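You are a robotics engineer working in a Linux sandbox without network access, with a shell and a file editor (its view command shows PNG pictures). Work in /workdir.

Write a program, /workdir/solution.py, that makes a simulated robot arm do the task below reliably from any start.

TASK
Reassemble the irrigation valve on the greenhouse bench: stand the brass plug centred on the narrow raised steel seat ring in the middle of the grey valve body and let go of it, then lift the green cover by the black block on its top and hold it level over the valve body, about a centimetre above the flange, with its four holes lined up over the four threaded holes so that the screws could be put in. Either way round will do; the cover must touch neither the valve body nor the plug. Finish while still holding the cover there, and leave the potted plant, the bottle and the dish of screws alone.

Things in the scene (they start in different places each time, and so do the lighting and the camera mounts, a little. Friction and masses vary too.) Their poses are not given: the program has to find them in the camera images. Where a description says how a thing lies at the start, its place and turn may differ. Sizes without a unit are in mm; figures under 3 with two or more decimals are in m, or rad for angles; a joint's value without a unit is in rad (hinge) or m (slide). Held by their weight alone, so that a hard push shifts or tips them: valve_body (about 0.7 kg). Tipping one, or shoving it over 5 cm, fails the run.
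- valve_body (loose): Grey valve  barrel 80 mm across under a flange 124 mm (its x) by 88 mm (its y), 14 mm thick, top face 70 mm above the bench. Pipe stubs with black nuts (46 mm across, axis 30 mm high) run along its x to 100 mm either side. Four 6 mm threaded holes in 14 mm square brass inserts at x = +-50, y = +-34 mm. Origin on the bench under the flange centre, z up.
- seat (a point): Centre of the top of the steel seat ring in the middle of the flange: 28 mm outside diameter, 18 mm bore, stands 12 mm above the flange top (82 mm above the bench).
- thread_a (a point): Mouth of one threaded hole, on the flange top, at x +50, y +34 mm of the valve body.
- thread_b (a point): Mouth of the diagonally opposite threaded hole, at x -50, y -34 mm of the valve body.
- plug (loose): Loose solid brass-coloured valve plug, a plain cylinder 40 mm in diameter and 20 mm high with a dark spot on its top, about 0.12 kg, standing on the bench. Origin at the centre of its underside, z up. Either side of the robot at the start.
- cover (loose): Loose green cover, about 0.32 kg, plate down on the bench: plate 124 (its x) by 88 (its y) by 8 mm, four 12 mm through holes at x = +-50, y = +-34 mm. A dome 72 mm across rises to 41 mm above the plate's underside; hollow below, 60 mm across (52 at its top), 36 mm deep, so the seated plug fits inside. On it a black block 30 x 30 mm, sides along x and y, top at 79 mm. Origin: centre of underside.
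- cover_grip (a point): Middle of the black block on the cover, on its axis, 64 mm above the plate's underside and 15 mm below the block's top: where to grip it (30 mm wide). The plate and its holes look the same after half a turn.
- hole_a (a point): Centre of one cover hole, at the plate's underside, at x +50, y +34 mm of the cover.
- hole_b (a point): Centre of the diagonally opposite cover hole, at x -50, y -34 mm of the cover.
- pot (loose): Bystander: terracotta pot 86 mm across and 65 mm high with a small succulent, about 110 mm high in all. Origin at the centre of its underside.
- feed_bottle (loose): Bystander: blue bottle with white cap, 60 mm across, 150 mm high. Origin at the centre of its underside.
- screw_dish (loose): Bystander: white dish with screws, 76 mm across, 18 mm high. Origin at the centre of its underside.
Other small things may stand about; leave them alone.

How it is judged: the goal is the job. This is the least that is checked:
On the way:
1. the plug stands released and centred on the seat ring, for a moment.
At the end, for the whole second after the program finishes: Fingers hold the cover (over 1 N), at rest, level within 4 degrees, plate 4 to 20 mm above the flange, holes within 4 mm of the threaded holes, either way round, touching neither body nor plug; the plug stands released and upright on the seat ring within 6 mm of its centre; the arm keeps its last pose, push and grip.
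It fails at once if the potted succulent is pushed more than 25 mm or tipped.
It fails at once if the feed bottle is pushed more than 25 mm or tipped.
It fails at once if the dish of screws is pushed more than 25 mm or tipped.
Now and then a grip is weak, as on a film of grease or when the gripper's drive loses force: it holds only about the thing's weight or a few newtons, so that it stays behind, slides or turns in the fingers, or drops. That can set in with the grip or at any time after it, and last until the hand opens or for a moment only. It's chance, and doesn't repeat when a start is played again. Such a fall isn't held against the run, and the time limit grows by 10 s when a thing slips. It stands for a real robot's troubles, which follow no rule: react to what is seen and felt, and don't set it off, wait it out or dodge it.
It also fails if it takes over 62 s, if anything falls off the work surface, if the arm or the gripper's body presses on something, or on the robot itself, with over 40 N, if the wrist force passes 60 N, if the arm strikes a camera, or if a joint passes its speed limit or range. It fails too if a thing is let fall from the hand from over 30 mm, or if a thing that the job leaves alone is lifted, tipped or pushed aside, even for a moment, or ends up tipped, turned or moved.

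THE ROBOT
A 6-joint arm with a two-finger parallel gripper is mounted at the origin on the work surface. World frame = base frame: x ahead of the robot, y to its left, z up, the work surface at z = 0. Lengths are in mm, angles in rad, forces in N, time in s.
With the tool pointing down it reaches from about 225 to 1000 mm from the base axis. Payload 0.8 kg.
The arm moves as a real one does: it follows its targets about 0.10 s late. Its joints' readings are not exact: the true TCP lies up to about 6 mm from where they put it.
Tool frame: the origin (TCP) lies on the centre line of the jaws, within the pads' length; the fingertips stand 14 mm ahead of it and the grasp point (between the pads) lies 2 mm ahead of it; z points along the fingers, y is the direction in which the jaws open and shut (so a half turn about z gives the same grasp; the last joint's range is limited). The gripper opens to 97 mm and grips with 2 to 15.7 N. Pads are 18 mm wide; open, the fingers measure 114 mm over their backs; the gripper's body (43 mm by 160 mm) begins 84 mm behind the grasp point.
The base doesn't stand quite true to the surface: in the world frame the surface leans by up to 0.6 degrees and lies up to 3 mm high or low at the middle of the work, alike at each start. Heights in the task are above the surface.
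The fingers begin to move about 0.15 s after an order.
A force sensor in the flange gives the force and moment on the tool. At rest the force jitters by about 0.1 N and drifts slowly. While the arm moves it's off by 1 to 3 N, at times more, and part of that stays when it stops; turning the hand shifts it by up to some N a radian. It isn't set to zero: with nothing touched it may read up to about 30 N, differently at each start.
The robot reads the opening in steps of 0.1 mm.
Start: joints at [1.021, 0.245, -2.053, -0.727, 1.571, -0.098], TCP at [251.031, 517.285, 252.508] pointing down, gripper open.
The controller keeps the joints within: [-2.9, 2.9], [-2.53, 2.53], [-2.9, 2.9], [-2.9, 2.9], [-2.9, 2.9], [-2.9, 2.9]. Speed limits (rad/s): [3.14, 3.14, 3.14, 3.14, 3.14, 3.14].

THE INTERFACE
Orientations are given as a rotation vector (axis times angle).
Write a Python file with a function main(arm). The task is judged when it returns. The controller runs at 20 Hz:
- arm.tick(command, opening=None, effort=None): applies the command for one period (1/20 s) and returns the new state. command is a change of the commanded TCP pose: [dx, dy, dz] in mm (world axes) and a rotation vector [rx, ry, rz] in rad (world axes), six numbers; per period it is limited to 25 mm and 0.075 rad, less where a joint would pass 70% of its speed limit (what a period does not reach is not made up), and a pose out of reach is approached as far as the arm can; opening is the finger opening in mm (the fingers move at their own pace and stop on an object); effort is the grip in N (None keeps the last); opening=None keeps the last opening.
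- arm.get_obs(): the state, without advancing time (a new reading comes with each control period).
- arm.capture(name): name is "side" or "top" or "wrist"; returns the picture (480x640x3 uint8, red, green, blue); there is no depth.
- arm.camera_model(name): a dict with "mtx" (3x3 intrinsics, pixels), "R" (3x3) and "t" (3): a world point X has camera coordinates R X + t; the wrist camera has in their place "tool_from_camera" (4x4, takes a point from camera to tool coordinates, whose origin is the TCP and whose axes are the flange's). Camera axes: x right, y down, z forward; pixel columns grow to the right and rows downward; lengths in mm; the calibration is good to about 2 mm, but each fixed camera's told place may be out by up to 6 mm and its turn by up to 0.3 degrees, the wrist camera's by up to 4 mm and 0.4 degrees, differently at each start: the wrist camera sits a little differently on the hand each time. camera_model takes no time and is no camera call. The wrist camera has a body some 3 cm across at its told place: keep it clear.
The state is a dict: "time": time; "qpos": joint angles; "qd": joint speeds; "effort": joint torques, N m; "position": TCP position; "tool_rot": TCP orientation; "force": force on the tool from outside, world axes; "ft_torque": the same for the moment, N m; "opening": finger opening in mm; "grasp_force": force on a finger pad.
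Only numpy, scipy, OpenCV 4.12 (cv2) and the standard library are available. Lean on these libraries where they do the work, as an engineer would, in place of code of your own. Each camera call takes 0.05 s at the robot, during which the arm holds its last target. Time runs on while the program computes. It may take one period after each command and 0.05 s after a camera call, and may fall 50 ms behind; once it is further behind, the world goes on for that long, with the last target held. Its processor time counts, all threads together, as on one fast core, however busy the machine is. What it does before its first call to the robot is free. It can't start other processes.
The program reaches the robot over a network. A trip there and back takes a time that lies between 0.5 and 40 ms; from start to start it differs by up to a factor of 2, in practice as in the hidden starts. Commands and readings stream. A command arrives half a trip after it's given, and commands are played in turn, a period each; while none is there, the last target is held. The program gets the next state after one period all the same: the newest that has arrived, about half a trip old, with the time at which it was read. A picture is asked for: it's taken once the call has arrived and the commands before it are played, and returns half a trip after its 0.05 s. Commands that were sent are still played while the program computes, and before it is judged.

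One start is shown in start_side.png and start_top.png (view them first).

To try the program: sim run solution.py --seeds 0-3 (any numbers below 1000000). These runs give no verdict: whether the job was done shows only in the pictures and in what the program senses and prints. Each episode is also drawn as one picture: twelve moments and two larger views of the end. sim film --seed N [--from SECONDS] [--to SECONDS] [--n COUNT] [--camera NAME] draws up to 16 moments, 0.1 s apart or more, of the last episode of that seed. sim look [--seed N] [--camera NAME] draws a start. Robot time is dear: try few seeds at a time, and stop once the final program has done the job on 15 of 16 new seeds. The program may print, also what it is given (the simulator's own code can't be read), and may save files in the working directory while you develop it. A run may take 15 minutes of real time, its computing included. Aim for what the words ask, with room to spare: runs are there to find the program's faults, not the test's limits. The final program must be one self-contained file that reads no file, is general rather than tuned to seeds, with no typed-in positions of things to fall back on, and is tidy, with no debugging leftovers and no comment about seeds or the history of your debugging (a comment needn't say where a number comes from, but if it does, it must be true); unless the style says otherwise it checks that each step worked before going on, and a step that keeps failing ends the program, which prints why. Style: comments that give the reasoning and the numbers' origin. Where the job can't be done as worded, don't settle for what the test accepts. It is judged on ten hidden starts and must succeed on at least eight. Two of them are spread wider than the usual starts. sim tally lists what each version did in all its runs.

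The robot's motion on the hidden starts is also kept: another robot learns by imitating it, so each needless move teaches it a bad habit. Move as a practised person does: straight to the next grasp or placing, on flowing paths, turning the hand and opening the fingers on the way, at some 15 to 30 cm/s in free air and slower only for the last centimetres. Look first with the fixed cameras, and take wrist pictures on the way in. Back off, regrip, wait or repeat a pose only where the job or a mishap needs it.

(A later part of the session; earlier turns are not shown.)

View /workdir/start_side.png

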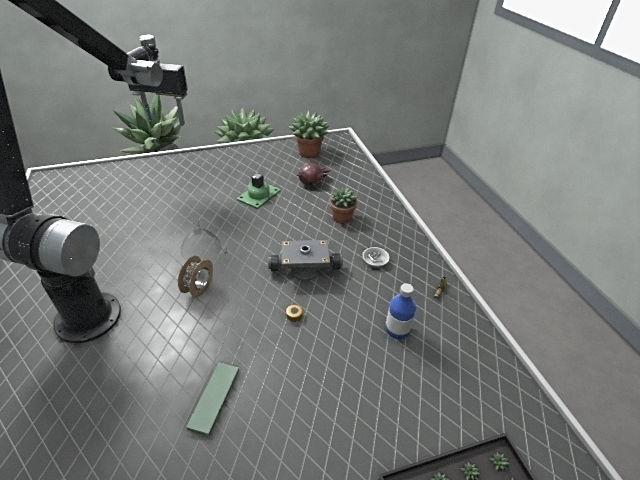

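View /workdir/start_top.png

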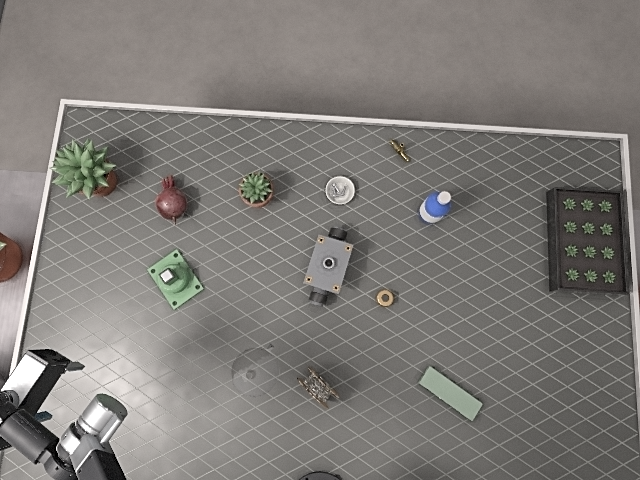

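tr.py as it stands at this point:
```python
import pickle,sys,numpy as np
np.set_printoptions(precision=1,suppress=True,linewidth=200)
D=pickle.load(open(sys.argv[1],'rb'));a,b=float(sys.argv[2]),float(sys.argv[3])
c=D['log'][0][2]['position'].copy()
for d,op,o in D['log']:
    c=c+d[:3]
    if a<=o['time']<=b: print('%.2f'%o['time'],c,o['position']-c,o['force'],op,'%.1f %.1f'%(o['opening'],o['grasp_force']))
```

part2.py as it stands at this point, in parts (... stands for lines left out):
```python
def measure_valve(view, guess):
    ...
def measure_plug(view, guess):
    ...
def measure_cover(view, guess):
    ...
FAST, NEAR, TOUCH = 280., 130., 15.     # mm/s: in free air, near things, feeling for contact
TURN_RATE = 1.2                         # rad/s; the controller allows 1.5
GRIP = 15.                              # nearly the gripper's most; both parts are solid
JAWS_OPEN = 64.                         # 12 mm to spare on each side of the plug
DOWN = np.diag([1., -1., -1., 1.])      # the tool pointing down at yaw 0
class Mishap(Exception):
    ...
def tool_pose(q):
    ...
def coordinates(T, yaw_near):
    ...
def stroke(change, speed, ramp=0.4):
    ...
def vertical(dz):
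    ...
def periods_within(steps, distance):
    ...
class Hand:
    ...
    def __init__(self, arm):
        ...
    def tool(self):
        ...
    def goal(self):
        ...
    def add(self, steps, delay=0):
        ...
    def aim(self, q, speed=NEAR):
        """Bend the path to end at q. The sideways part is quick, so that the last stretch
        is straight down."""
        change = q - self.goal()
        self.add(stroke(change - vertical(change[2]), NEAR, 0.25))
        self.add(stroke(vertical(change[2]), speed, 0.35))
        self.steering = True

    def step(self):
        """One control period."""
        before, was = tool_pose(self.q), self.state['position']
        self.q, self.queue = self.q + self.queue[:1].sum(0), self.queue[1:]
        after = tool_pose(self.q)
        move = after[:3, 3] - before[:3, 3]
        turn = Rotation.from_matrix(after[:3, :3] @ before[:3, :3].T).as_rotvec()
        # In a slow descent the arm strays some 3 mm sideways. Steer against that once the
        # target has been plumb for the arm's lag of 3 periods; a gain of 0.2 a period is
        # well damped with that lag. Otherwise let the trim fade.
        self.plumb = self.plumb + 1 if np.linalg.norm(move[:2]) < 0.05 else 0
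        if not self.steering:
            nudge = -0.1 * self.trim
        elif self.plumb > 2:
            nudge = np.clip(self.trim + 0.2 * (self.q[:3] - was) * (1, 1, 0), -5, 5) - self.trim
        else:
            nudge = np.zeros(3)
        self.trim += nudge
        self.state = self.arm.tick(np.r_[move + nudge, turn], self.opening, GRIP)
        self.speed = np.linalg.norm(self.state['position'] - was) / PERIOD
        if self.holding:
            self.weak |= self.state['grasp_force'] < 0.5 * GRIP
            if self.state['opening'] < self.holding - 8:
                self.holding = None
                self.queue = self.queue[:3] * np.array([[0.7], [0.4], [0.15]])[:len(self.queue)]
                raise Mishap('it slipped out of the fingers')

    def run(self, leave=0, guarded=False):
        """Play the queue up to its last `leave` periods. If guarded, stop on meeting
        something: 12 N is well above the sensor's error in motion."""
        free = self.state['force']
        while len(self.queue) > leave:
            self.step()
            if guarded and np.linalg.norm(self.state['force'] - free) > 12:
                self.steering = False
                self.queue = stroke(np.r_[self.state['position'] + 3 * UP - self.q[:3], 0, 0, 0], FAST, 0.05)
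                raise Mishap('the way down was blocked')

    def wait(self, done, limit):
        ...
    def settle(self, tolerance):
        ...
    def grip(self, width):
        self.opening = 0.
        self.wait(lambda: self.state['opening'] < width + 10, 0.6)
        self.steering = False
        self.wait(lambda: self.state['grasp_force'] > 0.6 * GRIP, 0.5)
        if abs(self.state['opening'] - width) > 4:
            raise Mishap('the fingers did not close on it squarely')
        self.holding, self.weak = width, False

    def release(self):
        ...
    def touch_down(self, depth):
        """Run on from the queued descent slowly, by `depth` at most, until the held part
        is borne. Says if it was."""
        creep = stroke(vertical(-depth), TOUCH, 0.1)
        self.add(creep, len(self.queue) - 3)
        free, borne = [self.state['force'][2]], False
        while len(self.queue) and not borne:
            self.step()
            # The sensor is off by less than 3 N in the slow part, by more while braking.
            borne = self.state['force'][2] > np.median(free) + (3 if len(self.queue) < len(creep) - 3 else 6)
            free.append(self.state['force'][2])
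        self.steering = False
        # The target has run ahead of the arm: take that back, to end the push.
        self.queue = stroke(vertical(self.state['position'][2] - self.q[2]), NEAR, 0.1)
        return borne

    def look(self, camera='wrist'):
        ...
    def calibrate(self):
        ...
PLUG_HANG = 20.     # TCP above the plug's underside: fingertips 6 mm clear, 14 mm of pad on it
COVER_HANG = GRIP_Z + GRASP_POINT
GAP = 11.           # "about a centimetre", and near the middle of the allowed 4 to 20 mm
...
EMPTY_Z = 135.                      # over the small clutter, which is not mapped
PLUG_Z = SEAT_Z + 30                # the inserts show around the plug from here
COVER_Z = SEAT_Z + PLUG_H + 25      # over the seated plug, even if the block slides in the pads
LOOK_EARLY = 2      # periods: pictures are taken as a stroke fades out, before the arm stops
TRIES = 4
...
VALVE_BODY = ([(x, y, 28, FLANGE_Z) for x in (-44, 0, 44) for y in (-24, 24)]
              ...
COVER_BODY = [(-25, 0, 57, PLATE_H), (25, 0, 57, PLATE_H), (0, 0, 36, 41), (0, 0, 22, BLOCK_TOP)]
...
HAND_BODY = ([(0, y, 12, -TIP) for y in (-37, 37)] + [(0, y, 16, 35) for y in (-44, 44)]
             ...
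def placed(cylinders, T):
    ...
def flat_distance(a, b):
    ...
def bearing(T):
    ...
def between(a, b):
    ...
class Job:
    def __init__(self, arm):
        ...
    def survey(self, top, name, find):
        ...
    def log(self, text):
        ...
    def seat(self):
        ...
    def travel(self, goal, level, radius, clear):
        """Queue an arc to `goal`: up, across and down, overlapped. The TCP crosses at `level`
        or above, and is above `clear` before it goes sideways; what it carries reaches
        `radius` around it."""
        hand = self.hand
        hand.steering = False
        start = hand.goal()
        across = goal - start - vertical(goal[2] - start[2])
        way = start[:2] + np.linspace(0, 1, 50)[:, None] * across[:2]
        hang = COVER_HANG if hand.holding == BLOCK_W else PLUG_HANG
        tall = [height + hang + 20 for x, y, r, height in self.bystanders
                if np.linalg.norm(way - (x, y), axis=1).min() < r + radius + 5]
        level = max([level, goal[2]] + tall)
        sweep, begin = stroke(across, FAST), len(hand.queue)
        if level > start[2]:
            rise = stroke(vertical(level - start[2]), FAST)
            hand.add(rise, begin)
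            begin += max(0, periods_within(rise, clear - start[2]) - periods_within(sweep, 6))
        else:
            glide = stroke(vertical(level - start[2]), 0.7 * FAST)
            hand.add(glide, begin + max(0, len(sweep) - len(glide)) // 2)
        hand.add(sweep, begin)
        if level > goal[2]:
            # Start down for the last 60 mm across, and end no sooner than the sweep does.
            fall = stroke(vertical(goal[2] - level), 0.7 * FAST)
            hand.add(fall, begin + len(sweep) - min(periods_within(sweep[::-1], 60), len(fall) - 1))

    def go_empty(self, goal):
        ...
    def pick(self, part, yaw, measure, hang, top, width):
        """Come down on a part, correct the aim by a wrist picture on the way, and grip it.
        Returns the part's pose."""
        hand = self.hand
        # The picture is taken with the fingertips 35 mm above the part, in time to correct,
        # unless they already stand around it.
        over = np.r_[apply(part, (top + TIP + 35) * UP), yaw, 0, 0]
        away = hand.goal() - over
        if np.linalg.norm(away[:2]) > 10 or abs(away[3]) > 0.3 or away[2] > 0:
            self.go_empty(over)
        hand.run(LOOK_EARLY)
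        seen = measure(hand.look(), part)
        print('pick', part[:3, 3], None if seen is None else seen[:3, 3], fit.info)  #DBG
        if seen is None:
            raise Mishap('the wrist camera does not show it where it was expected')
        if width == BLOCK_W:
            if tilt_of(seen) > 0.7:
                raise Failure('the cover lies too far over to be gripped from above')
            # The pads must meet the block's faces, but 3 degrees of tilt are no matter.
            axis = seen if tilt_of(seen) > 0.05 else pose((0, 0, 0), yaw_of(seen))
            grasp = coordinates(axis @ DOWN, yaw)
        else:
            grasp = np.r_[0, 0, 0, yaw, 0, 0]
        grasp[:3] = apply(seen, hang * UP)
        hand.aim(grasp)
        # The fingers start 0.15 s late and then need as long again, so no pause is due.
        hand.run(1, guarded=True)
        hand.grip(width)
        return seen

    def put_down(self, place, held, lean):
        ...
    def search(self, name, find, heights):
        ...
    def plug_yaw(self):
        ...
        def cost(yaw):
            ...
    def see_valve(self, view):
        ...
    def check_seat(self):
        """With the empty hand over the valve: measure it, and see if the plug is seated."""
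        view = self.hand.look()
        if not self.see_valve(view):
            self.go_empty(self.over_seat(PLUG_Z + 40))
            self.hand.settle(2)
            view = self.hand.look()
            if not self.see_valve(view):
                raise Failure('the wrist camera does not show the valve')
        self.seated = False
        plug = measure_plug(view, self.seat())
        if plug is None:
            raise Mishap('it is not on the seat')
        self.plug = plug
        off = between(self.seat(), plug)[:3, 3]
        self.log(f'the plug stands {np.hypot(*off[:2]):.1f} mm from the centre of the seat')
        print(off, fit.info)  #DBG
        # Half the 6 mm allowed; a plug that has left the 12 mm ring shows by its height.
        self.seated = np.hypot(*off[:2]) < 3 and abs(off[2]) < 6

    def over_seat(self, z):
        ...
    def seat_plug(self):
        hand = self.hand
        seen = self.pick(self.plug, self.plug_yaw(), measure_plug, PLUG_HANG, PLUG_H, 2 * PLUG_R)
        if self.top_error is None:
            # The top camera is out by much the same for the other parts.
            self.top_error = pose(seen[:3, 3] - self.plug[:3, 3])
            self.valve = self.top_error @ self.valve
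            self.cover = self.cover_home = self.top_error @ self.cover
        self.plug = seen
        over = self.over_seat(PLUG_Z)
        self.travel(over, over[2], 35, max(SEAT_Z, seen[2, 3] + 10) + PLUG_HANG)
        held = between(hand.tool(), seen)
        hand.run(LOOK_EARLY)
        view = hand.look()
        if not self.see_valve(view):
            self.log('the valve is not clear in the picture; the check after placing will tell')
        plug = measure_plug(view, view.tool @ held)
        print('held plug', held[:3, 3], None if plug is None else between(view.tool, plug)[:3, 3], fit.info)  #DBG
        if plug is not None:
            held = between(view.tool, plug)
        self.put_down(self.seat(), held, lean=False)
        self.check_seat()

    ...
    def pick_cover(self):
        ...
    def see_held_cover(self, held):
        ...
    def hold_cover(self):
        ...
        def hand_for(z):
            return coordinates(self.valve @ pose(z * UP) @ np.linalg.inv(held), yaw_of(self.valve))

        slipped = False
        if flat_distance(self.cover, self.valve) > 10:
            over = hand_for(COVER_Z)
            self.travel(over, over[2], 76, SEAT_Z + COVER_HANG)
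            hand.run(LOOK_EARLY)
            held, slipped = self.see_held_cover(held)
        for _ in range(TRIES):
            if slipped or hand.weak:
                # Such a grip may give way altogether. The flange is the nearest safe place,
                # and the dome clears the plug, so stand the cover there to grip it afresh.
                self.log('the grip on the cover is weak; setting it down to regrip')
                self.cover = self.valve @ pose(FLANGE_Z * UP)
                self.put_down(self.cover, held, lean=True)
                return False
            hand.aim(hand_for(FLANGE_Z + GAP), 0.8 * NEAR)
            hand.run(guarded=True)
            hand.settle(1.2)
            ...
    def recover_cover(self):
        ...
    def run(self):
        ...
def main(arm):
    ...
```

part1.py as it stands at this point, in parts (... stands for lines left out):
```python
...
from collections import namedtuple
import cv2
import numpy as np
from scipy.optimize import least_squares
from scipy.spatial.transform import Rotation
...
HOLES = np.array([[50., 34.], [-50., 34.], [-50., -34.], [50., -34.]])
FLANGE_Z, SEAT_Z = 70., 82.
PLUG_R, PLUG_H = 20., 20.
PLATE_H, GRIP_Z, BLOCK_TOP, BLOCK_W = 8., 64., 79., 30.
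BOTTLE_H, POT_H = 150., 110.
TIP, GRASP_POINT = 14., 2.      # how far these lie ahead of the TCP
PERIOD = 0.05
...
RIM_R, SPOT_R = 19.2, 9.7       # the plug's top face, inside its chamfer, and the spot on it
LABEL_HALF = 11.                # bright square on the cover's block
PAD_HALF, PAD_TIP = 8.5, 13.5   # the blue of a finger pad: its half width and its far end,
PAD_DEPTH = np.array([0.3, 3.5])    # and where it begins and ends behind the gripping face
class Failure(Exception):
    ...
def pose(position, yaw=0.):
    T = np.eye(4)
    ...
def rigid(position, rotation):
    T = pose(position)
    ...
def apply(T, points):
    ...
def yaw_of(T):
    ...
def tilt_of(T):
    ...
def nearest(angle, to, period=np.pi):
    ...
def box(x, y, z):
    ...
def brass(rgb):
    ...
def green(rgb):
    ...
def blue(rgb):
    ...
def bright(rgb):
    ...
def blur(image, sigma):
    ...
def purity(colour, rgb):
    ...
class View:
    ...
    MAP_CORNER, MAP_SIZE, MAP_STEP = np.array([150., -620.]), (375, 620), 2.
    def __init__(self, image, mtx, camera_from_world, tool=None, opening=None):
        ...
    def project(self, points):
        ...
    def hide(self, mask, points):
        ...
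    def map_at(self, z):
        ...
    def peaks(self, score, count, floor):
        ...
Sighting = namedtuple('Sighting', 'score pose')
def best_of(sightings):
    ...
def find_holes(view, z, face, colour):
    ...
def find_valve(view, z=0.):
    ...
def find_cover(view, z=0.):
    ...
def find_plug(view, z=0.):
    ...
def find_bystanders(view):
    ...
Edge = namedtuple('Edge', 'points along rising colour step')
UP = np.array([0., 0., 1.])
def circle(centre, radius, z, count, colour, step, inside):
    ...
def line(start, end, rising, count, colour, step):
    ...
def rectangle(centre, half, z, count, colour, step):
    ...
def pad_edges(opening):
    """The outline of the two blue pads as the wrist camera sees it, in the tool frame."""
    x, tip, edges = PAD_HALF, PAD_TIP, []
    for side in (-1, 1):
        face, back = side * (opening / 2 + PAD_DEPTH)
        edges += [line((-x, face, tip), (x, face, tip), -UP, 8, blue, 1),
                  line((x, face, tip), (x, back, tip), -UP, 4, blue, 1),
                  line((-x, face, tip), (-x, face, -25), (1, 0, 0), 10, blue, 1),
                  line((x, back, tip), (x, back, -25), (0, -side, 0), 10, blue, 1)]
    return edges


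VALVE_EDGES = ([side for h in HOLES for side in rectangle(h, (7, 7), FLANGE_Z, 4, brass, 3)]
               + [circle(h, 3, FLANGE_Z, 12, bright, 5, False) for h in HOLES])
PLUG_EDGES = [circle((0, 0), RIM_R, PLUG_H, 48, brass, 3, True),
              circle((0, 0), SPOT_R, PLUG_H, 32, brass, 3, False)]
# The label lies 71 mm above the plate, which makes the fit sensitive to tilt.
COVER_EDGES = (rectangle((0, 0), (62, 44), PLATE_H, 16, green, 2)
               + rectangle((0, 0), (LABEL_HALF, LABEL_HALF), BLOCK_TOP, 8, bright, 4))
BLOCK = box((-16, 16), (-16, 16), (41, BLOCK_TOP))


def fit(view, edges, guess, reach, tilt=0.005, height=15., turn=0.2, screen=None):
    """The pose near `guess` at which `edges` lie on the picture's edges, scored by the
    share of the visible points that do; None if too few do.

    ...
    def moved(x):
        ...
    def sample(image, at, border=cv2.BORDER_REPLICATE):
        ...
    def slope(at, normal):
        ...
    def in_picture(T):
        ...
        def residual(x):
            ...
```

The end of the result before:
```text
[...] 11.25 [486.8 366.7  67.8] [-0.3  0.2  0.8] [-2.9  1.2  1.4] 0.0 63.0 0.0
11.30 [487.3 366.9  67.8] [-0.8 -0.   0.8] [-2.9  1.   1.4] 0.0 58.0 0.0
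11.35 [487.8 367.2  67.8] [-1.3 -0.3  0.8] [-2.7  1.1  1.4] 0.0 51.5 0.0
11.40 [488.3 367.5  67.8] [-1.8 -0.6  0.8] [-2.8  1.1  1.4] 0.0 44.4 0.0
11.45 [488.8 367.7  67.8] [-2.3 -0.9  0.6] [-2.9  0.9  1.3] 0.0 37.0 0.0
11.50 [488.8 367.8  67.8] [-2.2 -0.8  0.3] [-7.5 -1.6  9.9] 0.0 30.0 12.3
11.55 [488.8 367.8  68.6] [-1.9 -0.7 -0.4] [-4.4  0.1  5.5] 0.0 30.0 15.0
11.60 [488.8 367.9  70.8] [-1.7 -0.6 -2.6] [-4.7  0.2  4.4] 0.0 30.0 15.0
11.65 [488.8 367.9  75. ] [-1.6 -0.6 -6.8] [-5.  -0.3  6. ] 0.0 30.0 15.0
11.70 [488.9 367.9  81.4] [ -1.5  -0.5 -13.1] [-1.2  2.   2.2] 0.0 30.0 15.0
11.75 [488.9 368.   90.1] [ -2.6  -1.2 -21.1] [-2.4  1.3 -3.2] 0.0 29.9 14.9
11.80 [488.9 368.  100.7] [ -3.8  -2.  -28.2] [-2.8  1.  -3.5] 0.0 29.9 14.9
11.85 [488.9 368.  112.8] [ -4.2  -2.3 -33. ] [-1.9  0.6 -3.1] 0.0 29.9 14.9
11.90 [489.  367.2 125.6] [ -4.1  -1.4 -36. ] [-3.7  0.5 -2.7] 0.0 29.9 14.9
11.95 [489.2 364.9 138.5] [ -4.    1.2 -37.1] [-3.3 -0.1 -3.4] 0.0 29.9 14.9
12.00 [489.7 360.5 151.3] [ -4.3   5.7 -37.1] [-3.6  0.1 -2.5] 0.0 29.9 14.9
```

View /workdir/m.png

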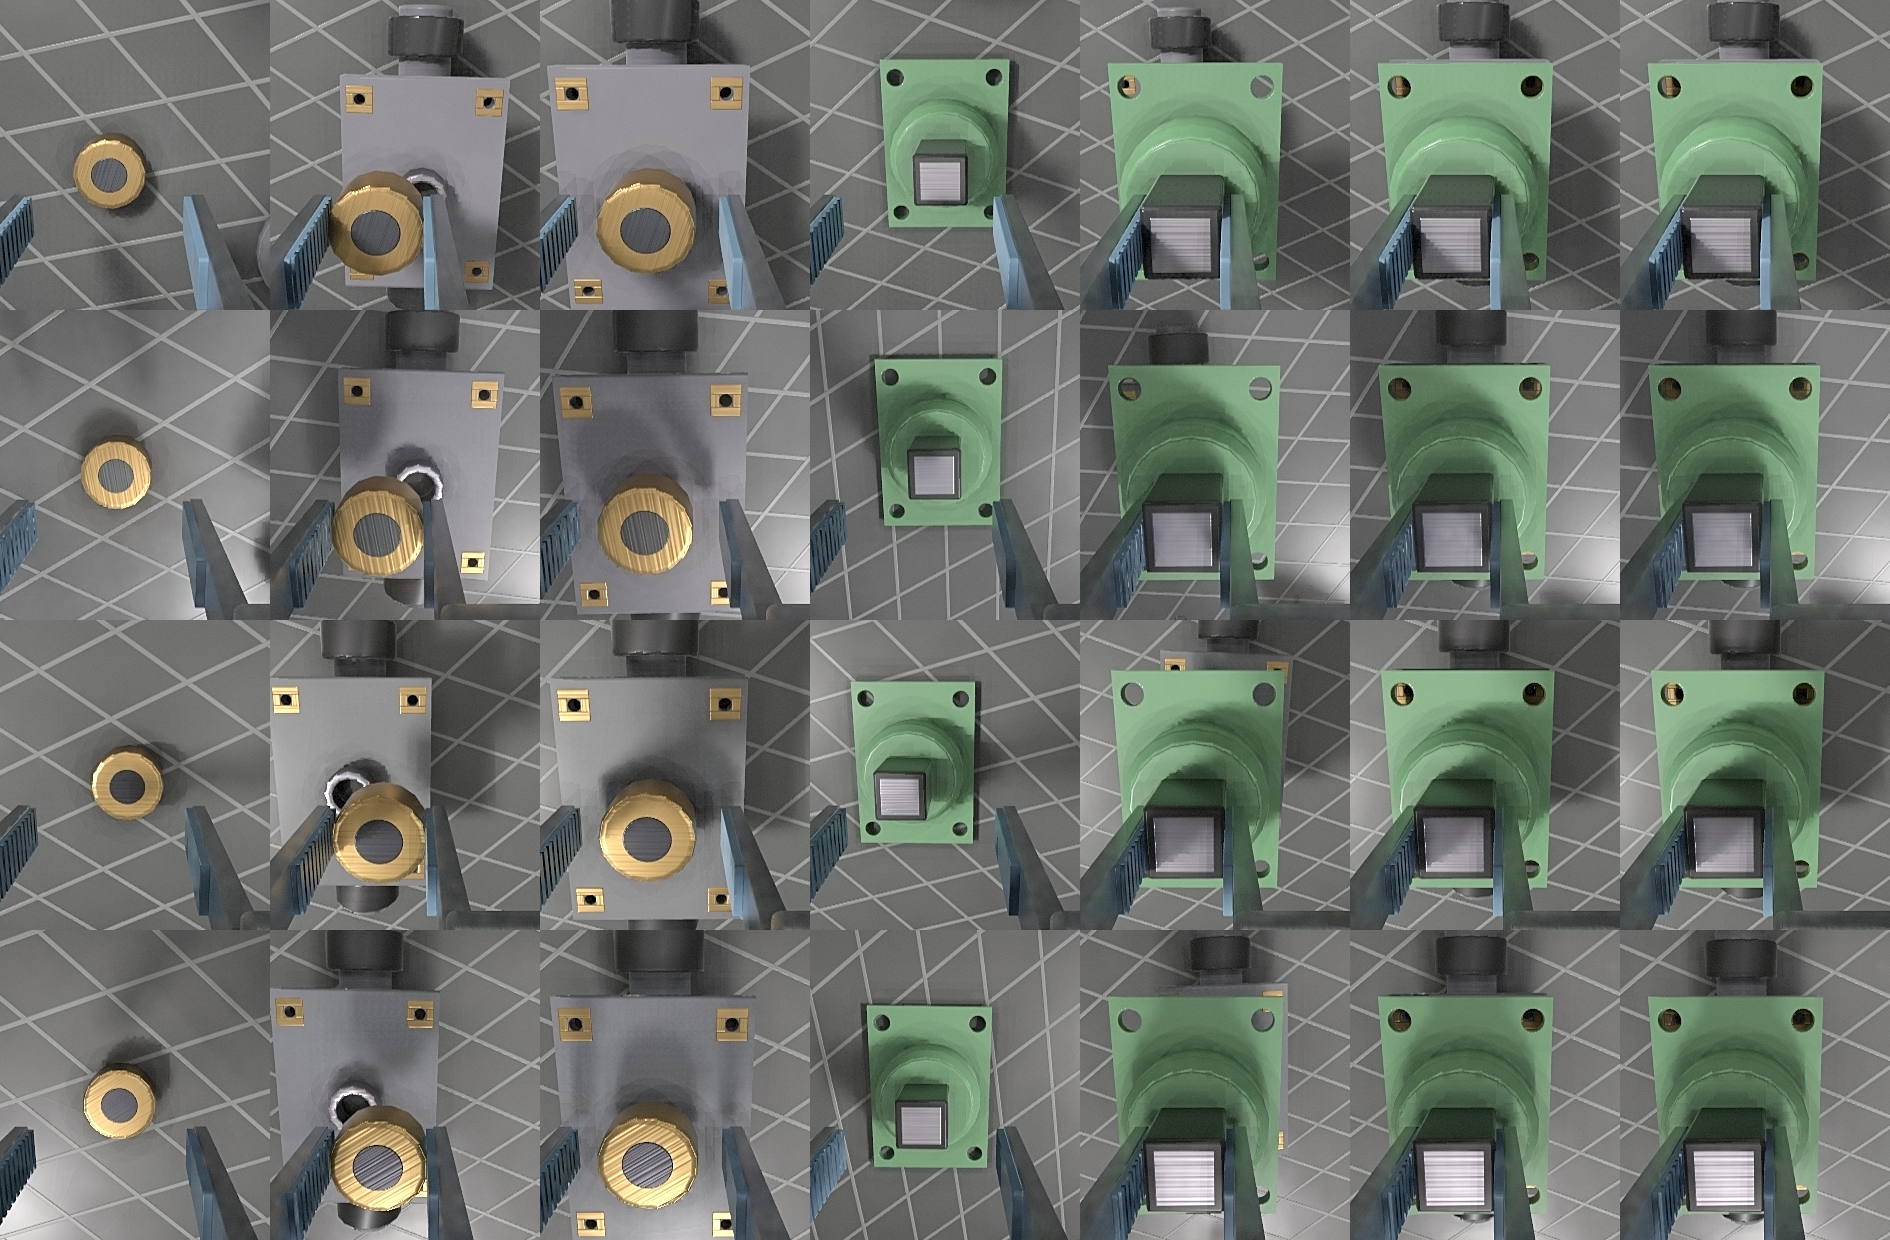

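```bash
cd /workdir; cat > ov.py <<'E'
import sys,pickle
exec(open('part1.py').read()+open('part2.py').read())
T=[]
for f in sys.argv[1:]:
    D=pickle.load(open(f,'rb'));m=D['m']['wrist'];im=D['pics'][-3][1]
    v=View(im,m['mtx'],np.linalg.inv(DOWN@m['tool_from_camera']),DOWN,30)
    c=measure_cover(v,pose((0,0,-67)))
    row=[]
    for h in HOLES[[0,3]]:
        if c is None: row.append(np.zeros((240,240,3),np.uint8));continue
        o=v.project(apply(c,np.array([[*h,8]])))[0].astype(int)-15
        x=im[o[1]:o[1]+30,o[0]:o[0]+30,::-1].astype(np.float32)
        x=np.clip(x/ (np.percentile(x[9:21,9:21],90)+1)*220,0,255).astype(np.uint8)
        x=cv2.resize(x,None,fx=8,fy=8,interpolation=cv2.INTER_CUBIC)
        for P in (circle(h,3,-11,24,0,0,0).points,np.c_[h+np.sign(HOLES)*7,[-11]*4]):
            p=(v.project(apply(c,P))-o+.5)*8;cv2.polylines(x,[p.astype(np.int32)],True,(0,0,255),1)
        row.append(x)
    T.append(np.hstack(row))
T+=[T[0]*0]*(-len(T)%4)
cv2.imwrite('m2.png',np.vstack([np.hstack(T[i:i+4]) for i in range(0,len(T),4)]))
E
python3 ov.py d/r*.pkl
```

View /workdir/m2.png

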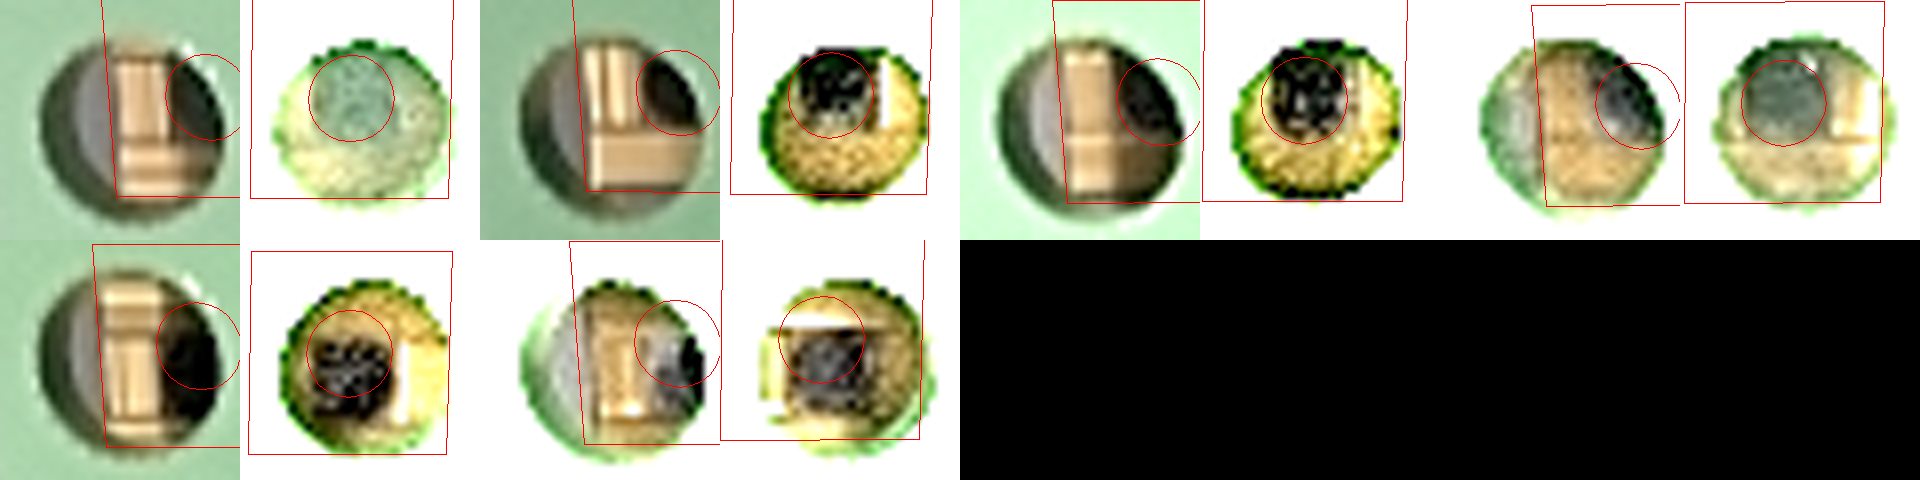

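```bash
cd /workdir; sed "s/\[-3\]\[1\]/[-5][1]/" ov.py > ov2.py; python3 ov2.py d/r*.pkl; python3 tr.py d/r2144795.pkl 13.9 16.5 | awk 'NR%2'
```

View /workdir/m2.png

```text
13.93 [528.6  -9.3 176.6] [ 0.3  1.3 13. ] [-1.3  4.3 -2.6] 0.0 29.9 14.9
14.03 [528.1  -9.7 166.7] [ 4.4  1.1 15.5] [-0.4  3.8 -1.5] 0.0 29.9 14.9
14.13 [526.6  -9.9 158.3] [ 5.1  0.6 13. ] [-1.2  4.1 -1.4] 0.0 29.9 14.9
14.23 [525.7  -9.8 153.3] [2.6 0.3 7.4] [-1.   4.  -2.5] 0.0 29.9 14.9
14.33 [526.1  -9.7 151.9] [0.2 0.2 2.5] [-1.2  4.5 -2.6] 0.0 29.9 14.9
14.43 [527.   -9.6 151.9] [-0.7  0.1  0.6] [-0.6  4.5 -2.2] 0.0 29.9 14.9
14.53 [528.   -9.5 151.9] [-1.6  0.   0.3] [-1.1  4.1 -1.9] 0.0 29.9 14.9
14.63 [528.9  -9.4 151.9] [-2.6 -0.1 -0.1] [-0.8  4.4 -1.9] 0.0 29.9 14.9
14.73 [529.8  -9.3 151.9] [-3.6 -0.1 -0.7] [-1.3  4.1 -1.8] 0.0 29.9 14.9
14.83 [530.7  -9.2 151.9] [-2.8 -0.4 -0.4] [-1.   3.8 -2.1] 0.0 29.9 14.9
15.09 [530.7  -9.2 151.9] [-0.2 -0.8  0.5] [-0.9  4.1 -2.2] None 29.9 14.9
15.19 [530.7  -9.2 151.9] [-0.1 -0.8  0.6] [-0.9  4.1 -2.5] None 29.9 14.9
15.29 [530.7  -9.2 151.9] [ 0.1 -0.8  0.7] [-1.2  4.  -2.2] None 29.9 14.9
15.39 [530.7  -9.2 151.9] [ 0.2 -0.7  0.7] [-0.9  4.2 -2.5] None 29.9 14.9
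15.49 [530.7  -9.2 151.9] [ 0.2 -0.3  0.7] [-1.   4.1 -2.6] None 29.9 14.9
15.59 [530.7  -9.2 151.9] [0.2 0.1 0.7] [-1.2  4.1 -2.4] None 29.9 14.9
15.69 [530.7  -9.2 151.9] [0.2 0.3 0.8] [-1.1  4.1 -2.1] None 29.9 14.9
15.79 [530.7  -9.2 151.9] [0.2 0.5 0.8] [-0.7  4.4 -2.1] None 29.9 14.9
15.89 [530.7  -9.2 151.9] [0.2 0.5 0.8] [-1.1  4.3 -2.4] None 29.9 14.9
```

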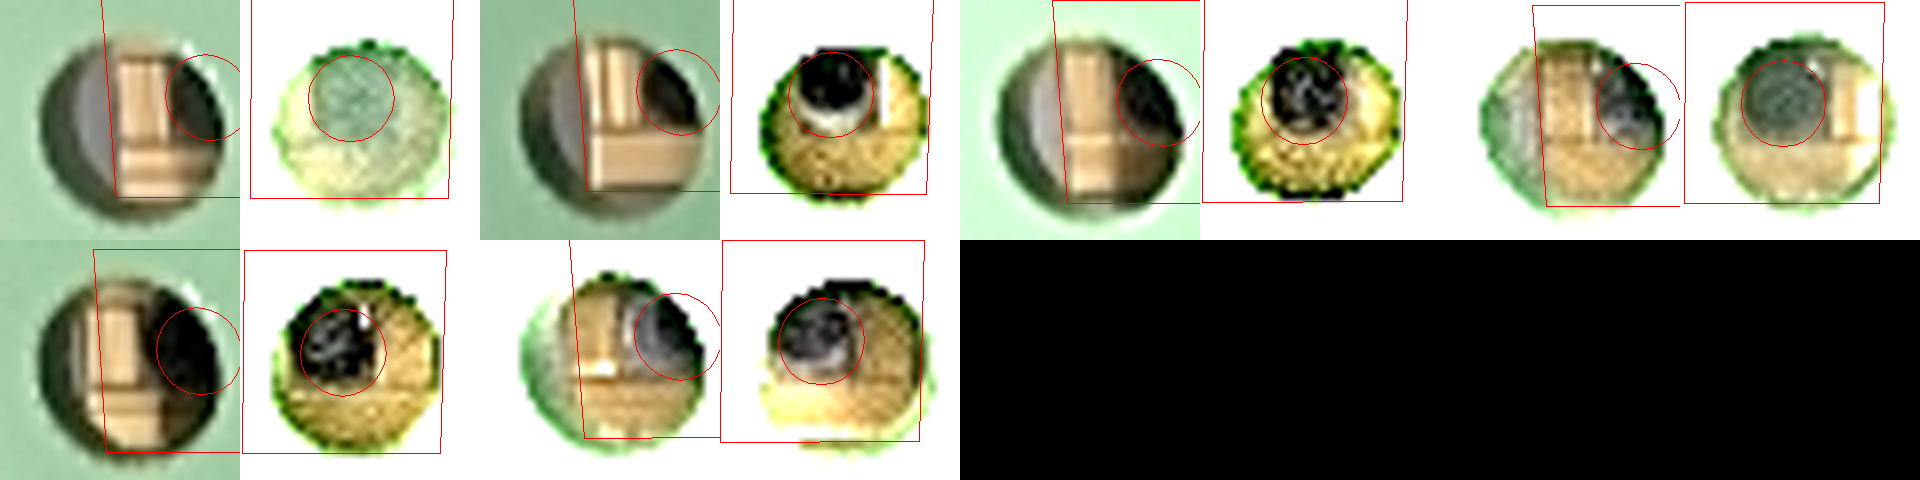

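```bash
cd /workdir; python3 - <<'E'
s=open('part2.py').read()
def rep(a,b):
    global s
    assert s.count(a)==1,a
    s=s.replace(a,b)
rep('''        self.add(stroke(vertical(change[2]), speed, 0.35))
        self.steering = True
''','''        self.add(stroke(vertical(change[2]), speed, 0.35))
''')
rep('''                self.steering = False
                self.queue = stroke(np.r_''','''                self.queue = stroke(np.r_''')
rep('''        self.wait(lambda: self.state['opening'] < width + 10, 0.6)
        self.steering = False
        self.wait(lambda: self.state['grasp_force'] > 0.6 * GRIP, 0.5)
''','''        self.wait(lambda: self.state['grasp_force'] > 0.6 * GRIP, 1.0)
''')
rep('''        free, borne = [self.state['force'][2]], False
''','''        free, borne, self.steering = [self.state['force'][2]], False, True
''')
rep('''        hand.steering = False
        start = hand.goal()''','''        start = hand.goal()''')
rep('''        # In a slow descent the arm strays some 3 mm sideways. Steer against that once the
        # target has been plumb for the arm's lag of 3 periods; a gain of 0.2 a period is
        # well damped with that lag. Otherwise let the trim fade.''','''        # In a slow descent the arm strays some 3 mm sideways, and it only makes that up at
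        # rest. When setting a part down, steer against it once the target has been plumb for
        # the arm's lag of 3 periods, with a gain low enough for that lag. Then let it fade.''')
rep("nudge = -0.1 * self.trim","nudge = -0.1 * self.trim * (self.holding is None)")
rep("hand.run(1, guarded=True)","hand.run(2, guarded=True)")
rep('''        if not self.see_valve(view):
            self.log('the valve is not clear in the picture; the check after placing will tell')
        plug = measure''','''        plug = measure''')
rep('''        self.put_down(self.seat(), held, lean=False)
''','''        view.hide(view.hidden, apply(view.tool @ held, PLUG_HULL))
        if not self.see_valve(view):
            self.log('the valve is not clear in the picture; the check after placing will tell')
        self.put_down(self.seat(), held, lean=False)
''')
rep("hand.aim(hand_for(FLANGE_Z + GAP), 0.8 * NEAR)","hand.aim(hand_for(FLANGE_Z + GAP), 0.6 * NEAR)")
rep("hand.settle(1.2)","hand.settle(1)")
open('part2.py','w').write(s)
s=open('part1.py').read()
rep('''BLOCK = box(''','''PLUG_HULL = np.vstack([circle((0, 0), PLUG_R + 1, z, 16, brass, 0, True).points for z in (0, PLUG_H)])
BLOCK = box(''')
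open('part1.py','w').write(s)
E
cat part1.py part2.py wrap.py > dev.py; mkdir -p d/old; mv d/r* d/old; sim run dev.py --seeds 7-14 | grep -v drawn; python3 ov.py d/r*.pkl
```

View /workdir/m2.png

```text
seed 7: ran (15.04 s, 0.07 s of it while the program computed)
  peaks (forces smoothed over 0.04 s; joint_speed as a share of its limit): {'wrist_N': 15.23, 'joint_speed': 0.47}
  printed:
    pads [-0.33 -1.27 -0.83] (64, 64, 64, 0.26)
    pick [400. 170.   0.] [408.28 174.62   1.12] (77, 80, 80, 0.37)
    held plug [-0.01  0.   20.73] [-0.    0.22 21.68] (61, 62, 80, 0.52)
    valve [595.8  -20.74   1.12] [593.47 -23.39   4.08] (78, 78, 112, 0.19)
    touch True [-1.27 -0.26 -3.3 ] [-1.1  -0.23  0.  ]
    valve [593.47 -23.39   4.08] [594.12 -24.16   3.7 ] (87, 95, 112, 0.27)
      6.5 s  the plug stands 0.8 mm from the centre of the seat
    [-0.79 -0.14  0.76] (77, 80, 80, 0.55)
    pick [ 470.47 -168.      1.12] [ 468.35 -173.02    4.23] (95, 95, 96, 0.07)
    held [-0.99  1.06 66.7 ] [-1.1   1.3  67.56] 0.3240307262145065 (64, 64, 96, 0.09)
    held [-1.1   1.3  67.56] [-1.14  1.3  67.51] 0.03600518997205565 (64, 64, 96, 0.11)
     12.5 s  the cover is held 11.8 mm above the flange, its holes within 0.7 mm
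    d/r2145734.pkl
seed 8: ran (17.19 s, 0.07 s of it while the program computed)
  peaks (forces smoothed over 0.04 s; joint_speed as a share of its limit): {'wrist_N': 13.98, 'joint_speed': 0.3}
  printed:
    pads [-1.   -1.53 -0.6 ] (64, 64, 64, 0.12)
    pick [ 400. -362.    0.] [ 405.91 -362.34    5.46] (78, 80, 80, 0.28)
    held plug [-0.4   0.62 20.21] [ 1.55  0.81 18.3 ] (60, 61, 80, 0.37)
    valve [509.21 108.25   5.46] [508.77 111.89   2.91] (56, 56, 112, 0.19)
    touch True [-1.81  0.03 -0.68] [-2.05 -0.49  0.  ]
    valve [508.77 111.89   2.91] [509.11 112.43   2.15] (93, 95, 112, 0.24)
      8.9 s  the plug stands 2.3 mm from the centre of the seat
    [-2.32 -0.01  1.27] (78, 80, 80, 0.45)
    pick [426.52 357.     5.46] [423.69 364.71   0.38] (96, 96, 96, 0.11)
    held [-0.57  0.97 66.62] [-0.38  1.09 66.96] 0.25827402170881075 (62, 62, 96, 0.13)
    held [-0.38  1.09 66.96] [-0.42  1.11 66.92] 0.07101503373132471 (62, 62, 96, 0.08)
     14.6 s  the cover is held 11.8 mm above the flange, its holes within 0.7 mm
    d/r2145824.pkl
seed 9: ran (15.63 s, 0.05 s of it while the program computed)
  peaks (forces smoothed over 0.04 s; joint_speed as a share of its limit): {'wrist_N': 8.65, 'joint_speed': 0.47}
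  printed:
    pads [ 0.03  1.36 -0.72] (64, 64, 64, 0.15)
    pick [ 434. -192.    0.] [ 433.48 -196.25    3.36] (76, 80, 80, 0.31)
    held plug [-0.51  0.85 20.39] [ 0.66  0.61 18.47] (60, 62, 80, 0.37)
    valve [484.36 -92.07   3.36] [484.91 -92.12   4.71] (53, 56, 112, 0.14)
    touch True [-1.39  0.95 -2.  ] [-2.11  0.27  0.  ]
    valve [484.91 -92.12   4.71] [485.19 -92.07   3.24] (90, 94, 112, 0.26)
      7.3 s  the plug stands 1.0 mm from the centre of the seat
    [-0.66  0.74  1.41] (77, 80, 80, 0.49)
    pick [410.29 201.76   3.36] [410.65 207.31   1.49] (96, 96, 96, 0.09)
    held [-0.39  0.56 66.81] [-1.26  1.15 67.44] 0.3500004590933544 (65, 65, 96, 0.15)
    held [-1.26  1.15 67.44] [-1.25  1.12 67.32] 0.11441894911922262 (65, 65, 96, 0.09)
     13.1 s  the cover is held 11.8 mm above the flange, its holes within 0.7 mm
    d/r2145807.pkl
seed 10: ran (15.57 s, 0.07 s of it while the program computed)
  peaks (forces smoothed over 0.04 s; joint_speed as a share of its limit): {'wrist_N': 8.99, 'joint_speed': 0.28}
  printed:
    pads [-2.25 -2.86  1.82] (64, 64, 64, 0.11)
    pick [430. 146.   0.] [435.71 148.4    2.76] (79, 80, 80, 0.36)
    held plug [-0.28 -0.62 20.63] [-1.15  0.31 23.02] (59, 61, 80, 0.36)
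    valve [661.15  33.42   2.76] [662.07  31.95   4.3 ] (69, 69, 112, 0.22)
    touch True [-0.79 -0.48 -3.44] [-2.48 -0.15  0.  ]
    valve [662.07  31.95   4.3 ] [662.17  31.8    3.89] (90, 97, 112, 0.27)
      6.6 s  the plug stands 1.2 mm from the centre of the seat
    [ 1.09 -0.5   0.94] (74, 80, 80, 0.37)
    pick [ 421.07 -249.12    2.76] [ 422.48 -254.34    4.22] (93, 93, 96, 0.13)
    held [ 1.1  -0.68 66.53] [ 1.77 -0.47 67.47] 0.6158165978728152 (60, 61, 96, 0.1)
    held [ 1.77 -0.47 67.47] [ 1.83 -0.45 67.34] 0.013871706209503011 (60, 61, 96, 0.12)
     13.0 s  the cover is held 11.9 mm above the flange, its holes within 0.7 mm
    d/r2145706.pkl
seed 11: ran (17.39 s, 0.07 s of it while the program computed)
  peaks (forces smoothed over 0.04 s; joint_speed as a share of its limit): {'wrist_N': 12.27, 'joint_speed': 0.27}
  printed:
    pads [-3.3   1.01  1.76] (64, 64, 64, 0.16)
    pick [ 476. -352.    0.] [ 485.91 -354.09    4.89] (79, 80, 80, 0.34)
    held plug [-0.04  0.64 20.25] [-0.02  0.26 19.64] (55, 62, 80, 0.49)
    valve [488.38  95.19   4.89] [490.84  98.53   3.02] (53, 65, 112, 0.45)
    touch True [-1.85 -0.05 -3.33] [-1.74 -0.45  0.  ]
    valve [490.84  98.53   3.02] [491.14  98.03   2.35] (101, 101, 112, 0.27)
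      8.9 s  the plug stands 0.6 mm from the centre of the seat
    [-0.48 -0.37  0.81] (79, 80, 80, 0.41)
    pick [377.66 386.78   4.89] [379.83 394.77  -0.03] (96, 96, 96, 0.08)
    held [-0.23  0.73 66.63] [-0.39  0.71 66.87] 0.21668615877291383 (67, 67, 96, 0.15)
    held [-0.39  0.71 66.87] [-0.33  0.75 66.57] 0.07251450149083602 (66, 66, 96, 0.1)
     14.9 s  the cover is held 12.0 mm above the flange, its holes within 0.8 mm
    d/r2146157.pkl
seed 12: ran (14.62 s, 0.07 s of it while the program computed)
  peaks (forces smoothed over 0.04 s; joint_speed as a share of its limit): {'wrist_N': 11.25, 'joint_speed': 0.21}
  printed:
    pads [ 1.1  -0.57 -2.53] (64, 64, 64, 0.26)
    pick [508. 308.   0.] [512.86 308.21   2.35] (75, 80, 80, 0.26)
    held plug [-0.13  0.23 20.3 ] [-0.03  0.47 21.01] (59, 61, 80, 0.56)
    valve [616.82 -31.6    2.35] [617.43 -32.99   4.13] (68, 69, 112, 0.21)
    touch True [-1.11 -0.1  -2.26] [-2.16 -0.22  0.  ]
    valve [617.43 -32.99   4.13] [618.09 -34.05   4.13] (91, 95, 112, 0.19)
      6.5 s  the plug stands 0.9 mm from the centre of the seat
    [-0.56  0.65  0.66] (76, 80, 80, 0.42)
    pick [ 514.38 -269.34    2.35] [ 515.48 -275.45    5.56] (91, 91, 96, 0.08)
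    held [ 0.8   0.69 66.42] [ 0.58  0.57 66.84] 0.20862561018961265 (62, 62, 96, 0.11)
    held [ 0.58  0.57 66.84] [ 0.62  0.6  66.79] 0.02047175132437601 (62, 62, 96, 0.1)
     12.1 s  the cover is held 11.8 mm above the flange, its holes within 0.7 mm
    d/r2146052.pkl
seed 13: ran (14.47 s, 0.08 s of it while the program computed)
  peaks (forces smoothed over 0.04 s; joint_speed as a share of its limit): {'wrist_N': 9.42, 'joint_speed': 0.2}
  printed:
    pads [-0.05  1.85 -1.5 ] (64, 64, 64, 0.19)
    pick [456. 350.   0.] [456.24 352.08   1.75] (79, 80, 80, 0.33)
    held plug [-0.3  -0.99 20.08] [-0.75  0.3  20.93] (59, 62, 80, 0.45)
    valve [527.32 -54.89   1.75] [529.71 -60.64   4.02] (80, 81, 112, 0.28)
    touch True [-1.02 -0.08 -2.81] [-2.53  0.08  0.  ]
    valve [529.71 -60.64   4.02] [529.73 -60.21   3.48] (98, 101, 112, 0.29)
      6.5 s  the plug stands 1.2 mm from the centre of the seat
    [ 0.91 -0.79  1.77] (80, 80, 80, 0.43)
    pick [ 546.95 -325.24    1.75] [ 548.01 -332.45    6.38] (91, 91, 96, 0.09)
    held [ 0.76  1.27 66.49] [ 0.02  0.95 66.96] 0.1839763917960917 (66, 66, 96, 0.07)
    held [ 0.02  0.95 66.96] [ 0.16  1.   66.97] 0.10521106625844204 (66, 66, 96, 0.06)
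     12.0 s  the cover is held 11.6 mm above the flange, its holes within 0.6 mm
    d/r2146139.pkl
seed 14: ran (16.72 s, 0.08 s of it while the program computed)
  peaks (forces smoothed over 0.04 s; joint_speed as a share of its limit): {'wrist_N': 8.66, 'joint_speed': 0.39}
  printed:
    pads [-1.8   0.69 -0.61] (64, 64, 64, 0.3)
    pick [ 540. -134.    0.] [ 549.05 -140.05    6.72] (77, 80, 80, 0.33)
    held plug [-0.28  0.37 20.27] [-0.7   0.38 21.92] (59, 62, 80, 0.5)
    valve [671.89 -54.3    6.72] [670.46 -53.56   5.44] (56, 56, 112, 0.08)
    touch True [-1.59  0.83 -2.35] [-1.77 -0.26  0.  ]
    valve [670.46 -53.56   5.44] [670.46 -53.69   4.58] (95, 95, 112, 0.15)
      7.0 s  the plug stands 0.8 mm from the centre of the seat
    [-0.    0.75  1.32] (78, 80, 80, 0.42)
    pick [426.09 339.96   6.72] [426.07 344.27   1.61] (92, 92, 96, 0.09)
    held [ 0.24 -0.37 66.57] [-0.64 -0.45 67.66] 0.258536259780482 (66, 66, 96, 0.11)
    held [-0.64 -0.45 67.66] [-0.69 -0.44 67.48] 0.09720530886330907 (66, 66, 96, 0.06)
     14.2 s  the cover is held 12.0 mm above the flange, its holes within 0.7 mm
    d/r2146184.pkl
8 run
```

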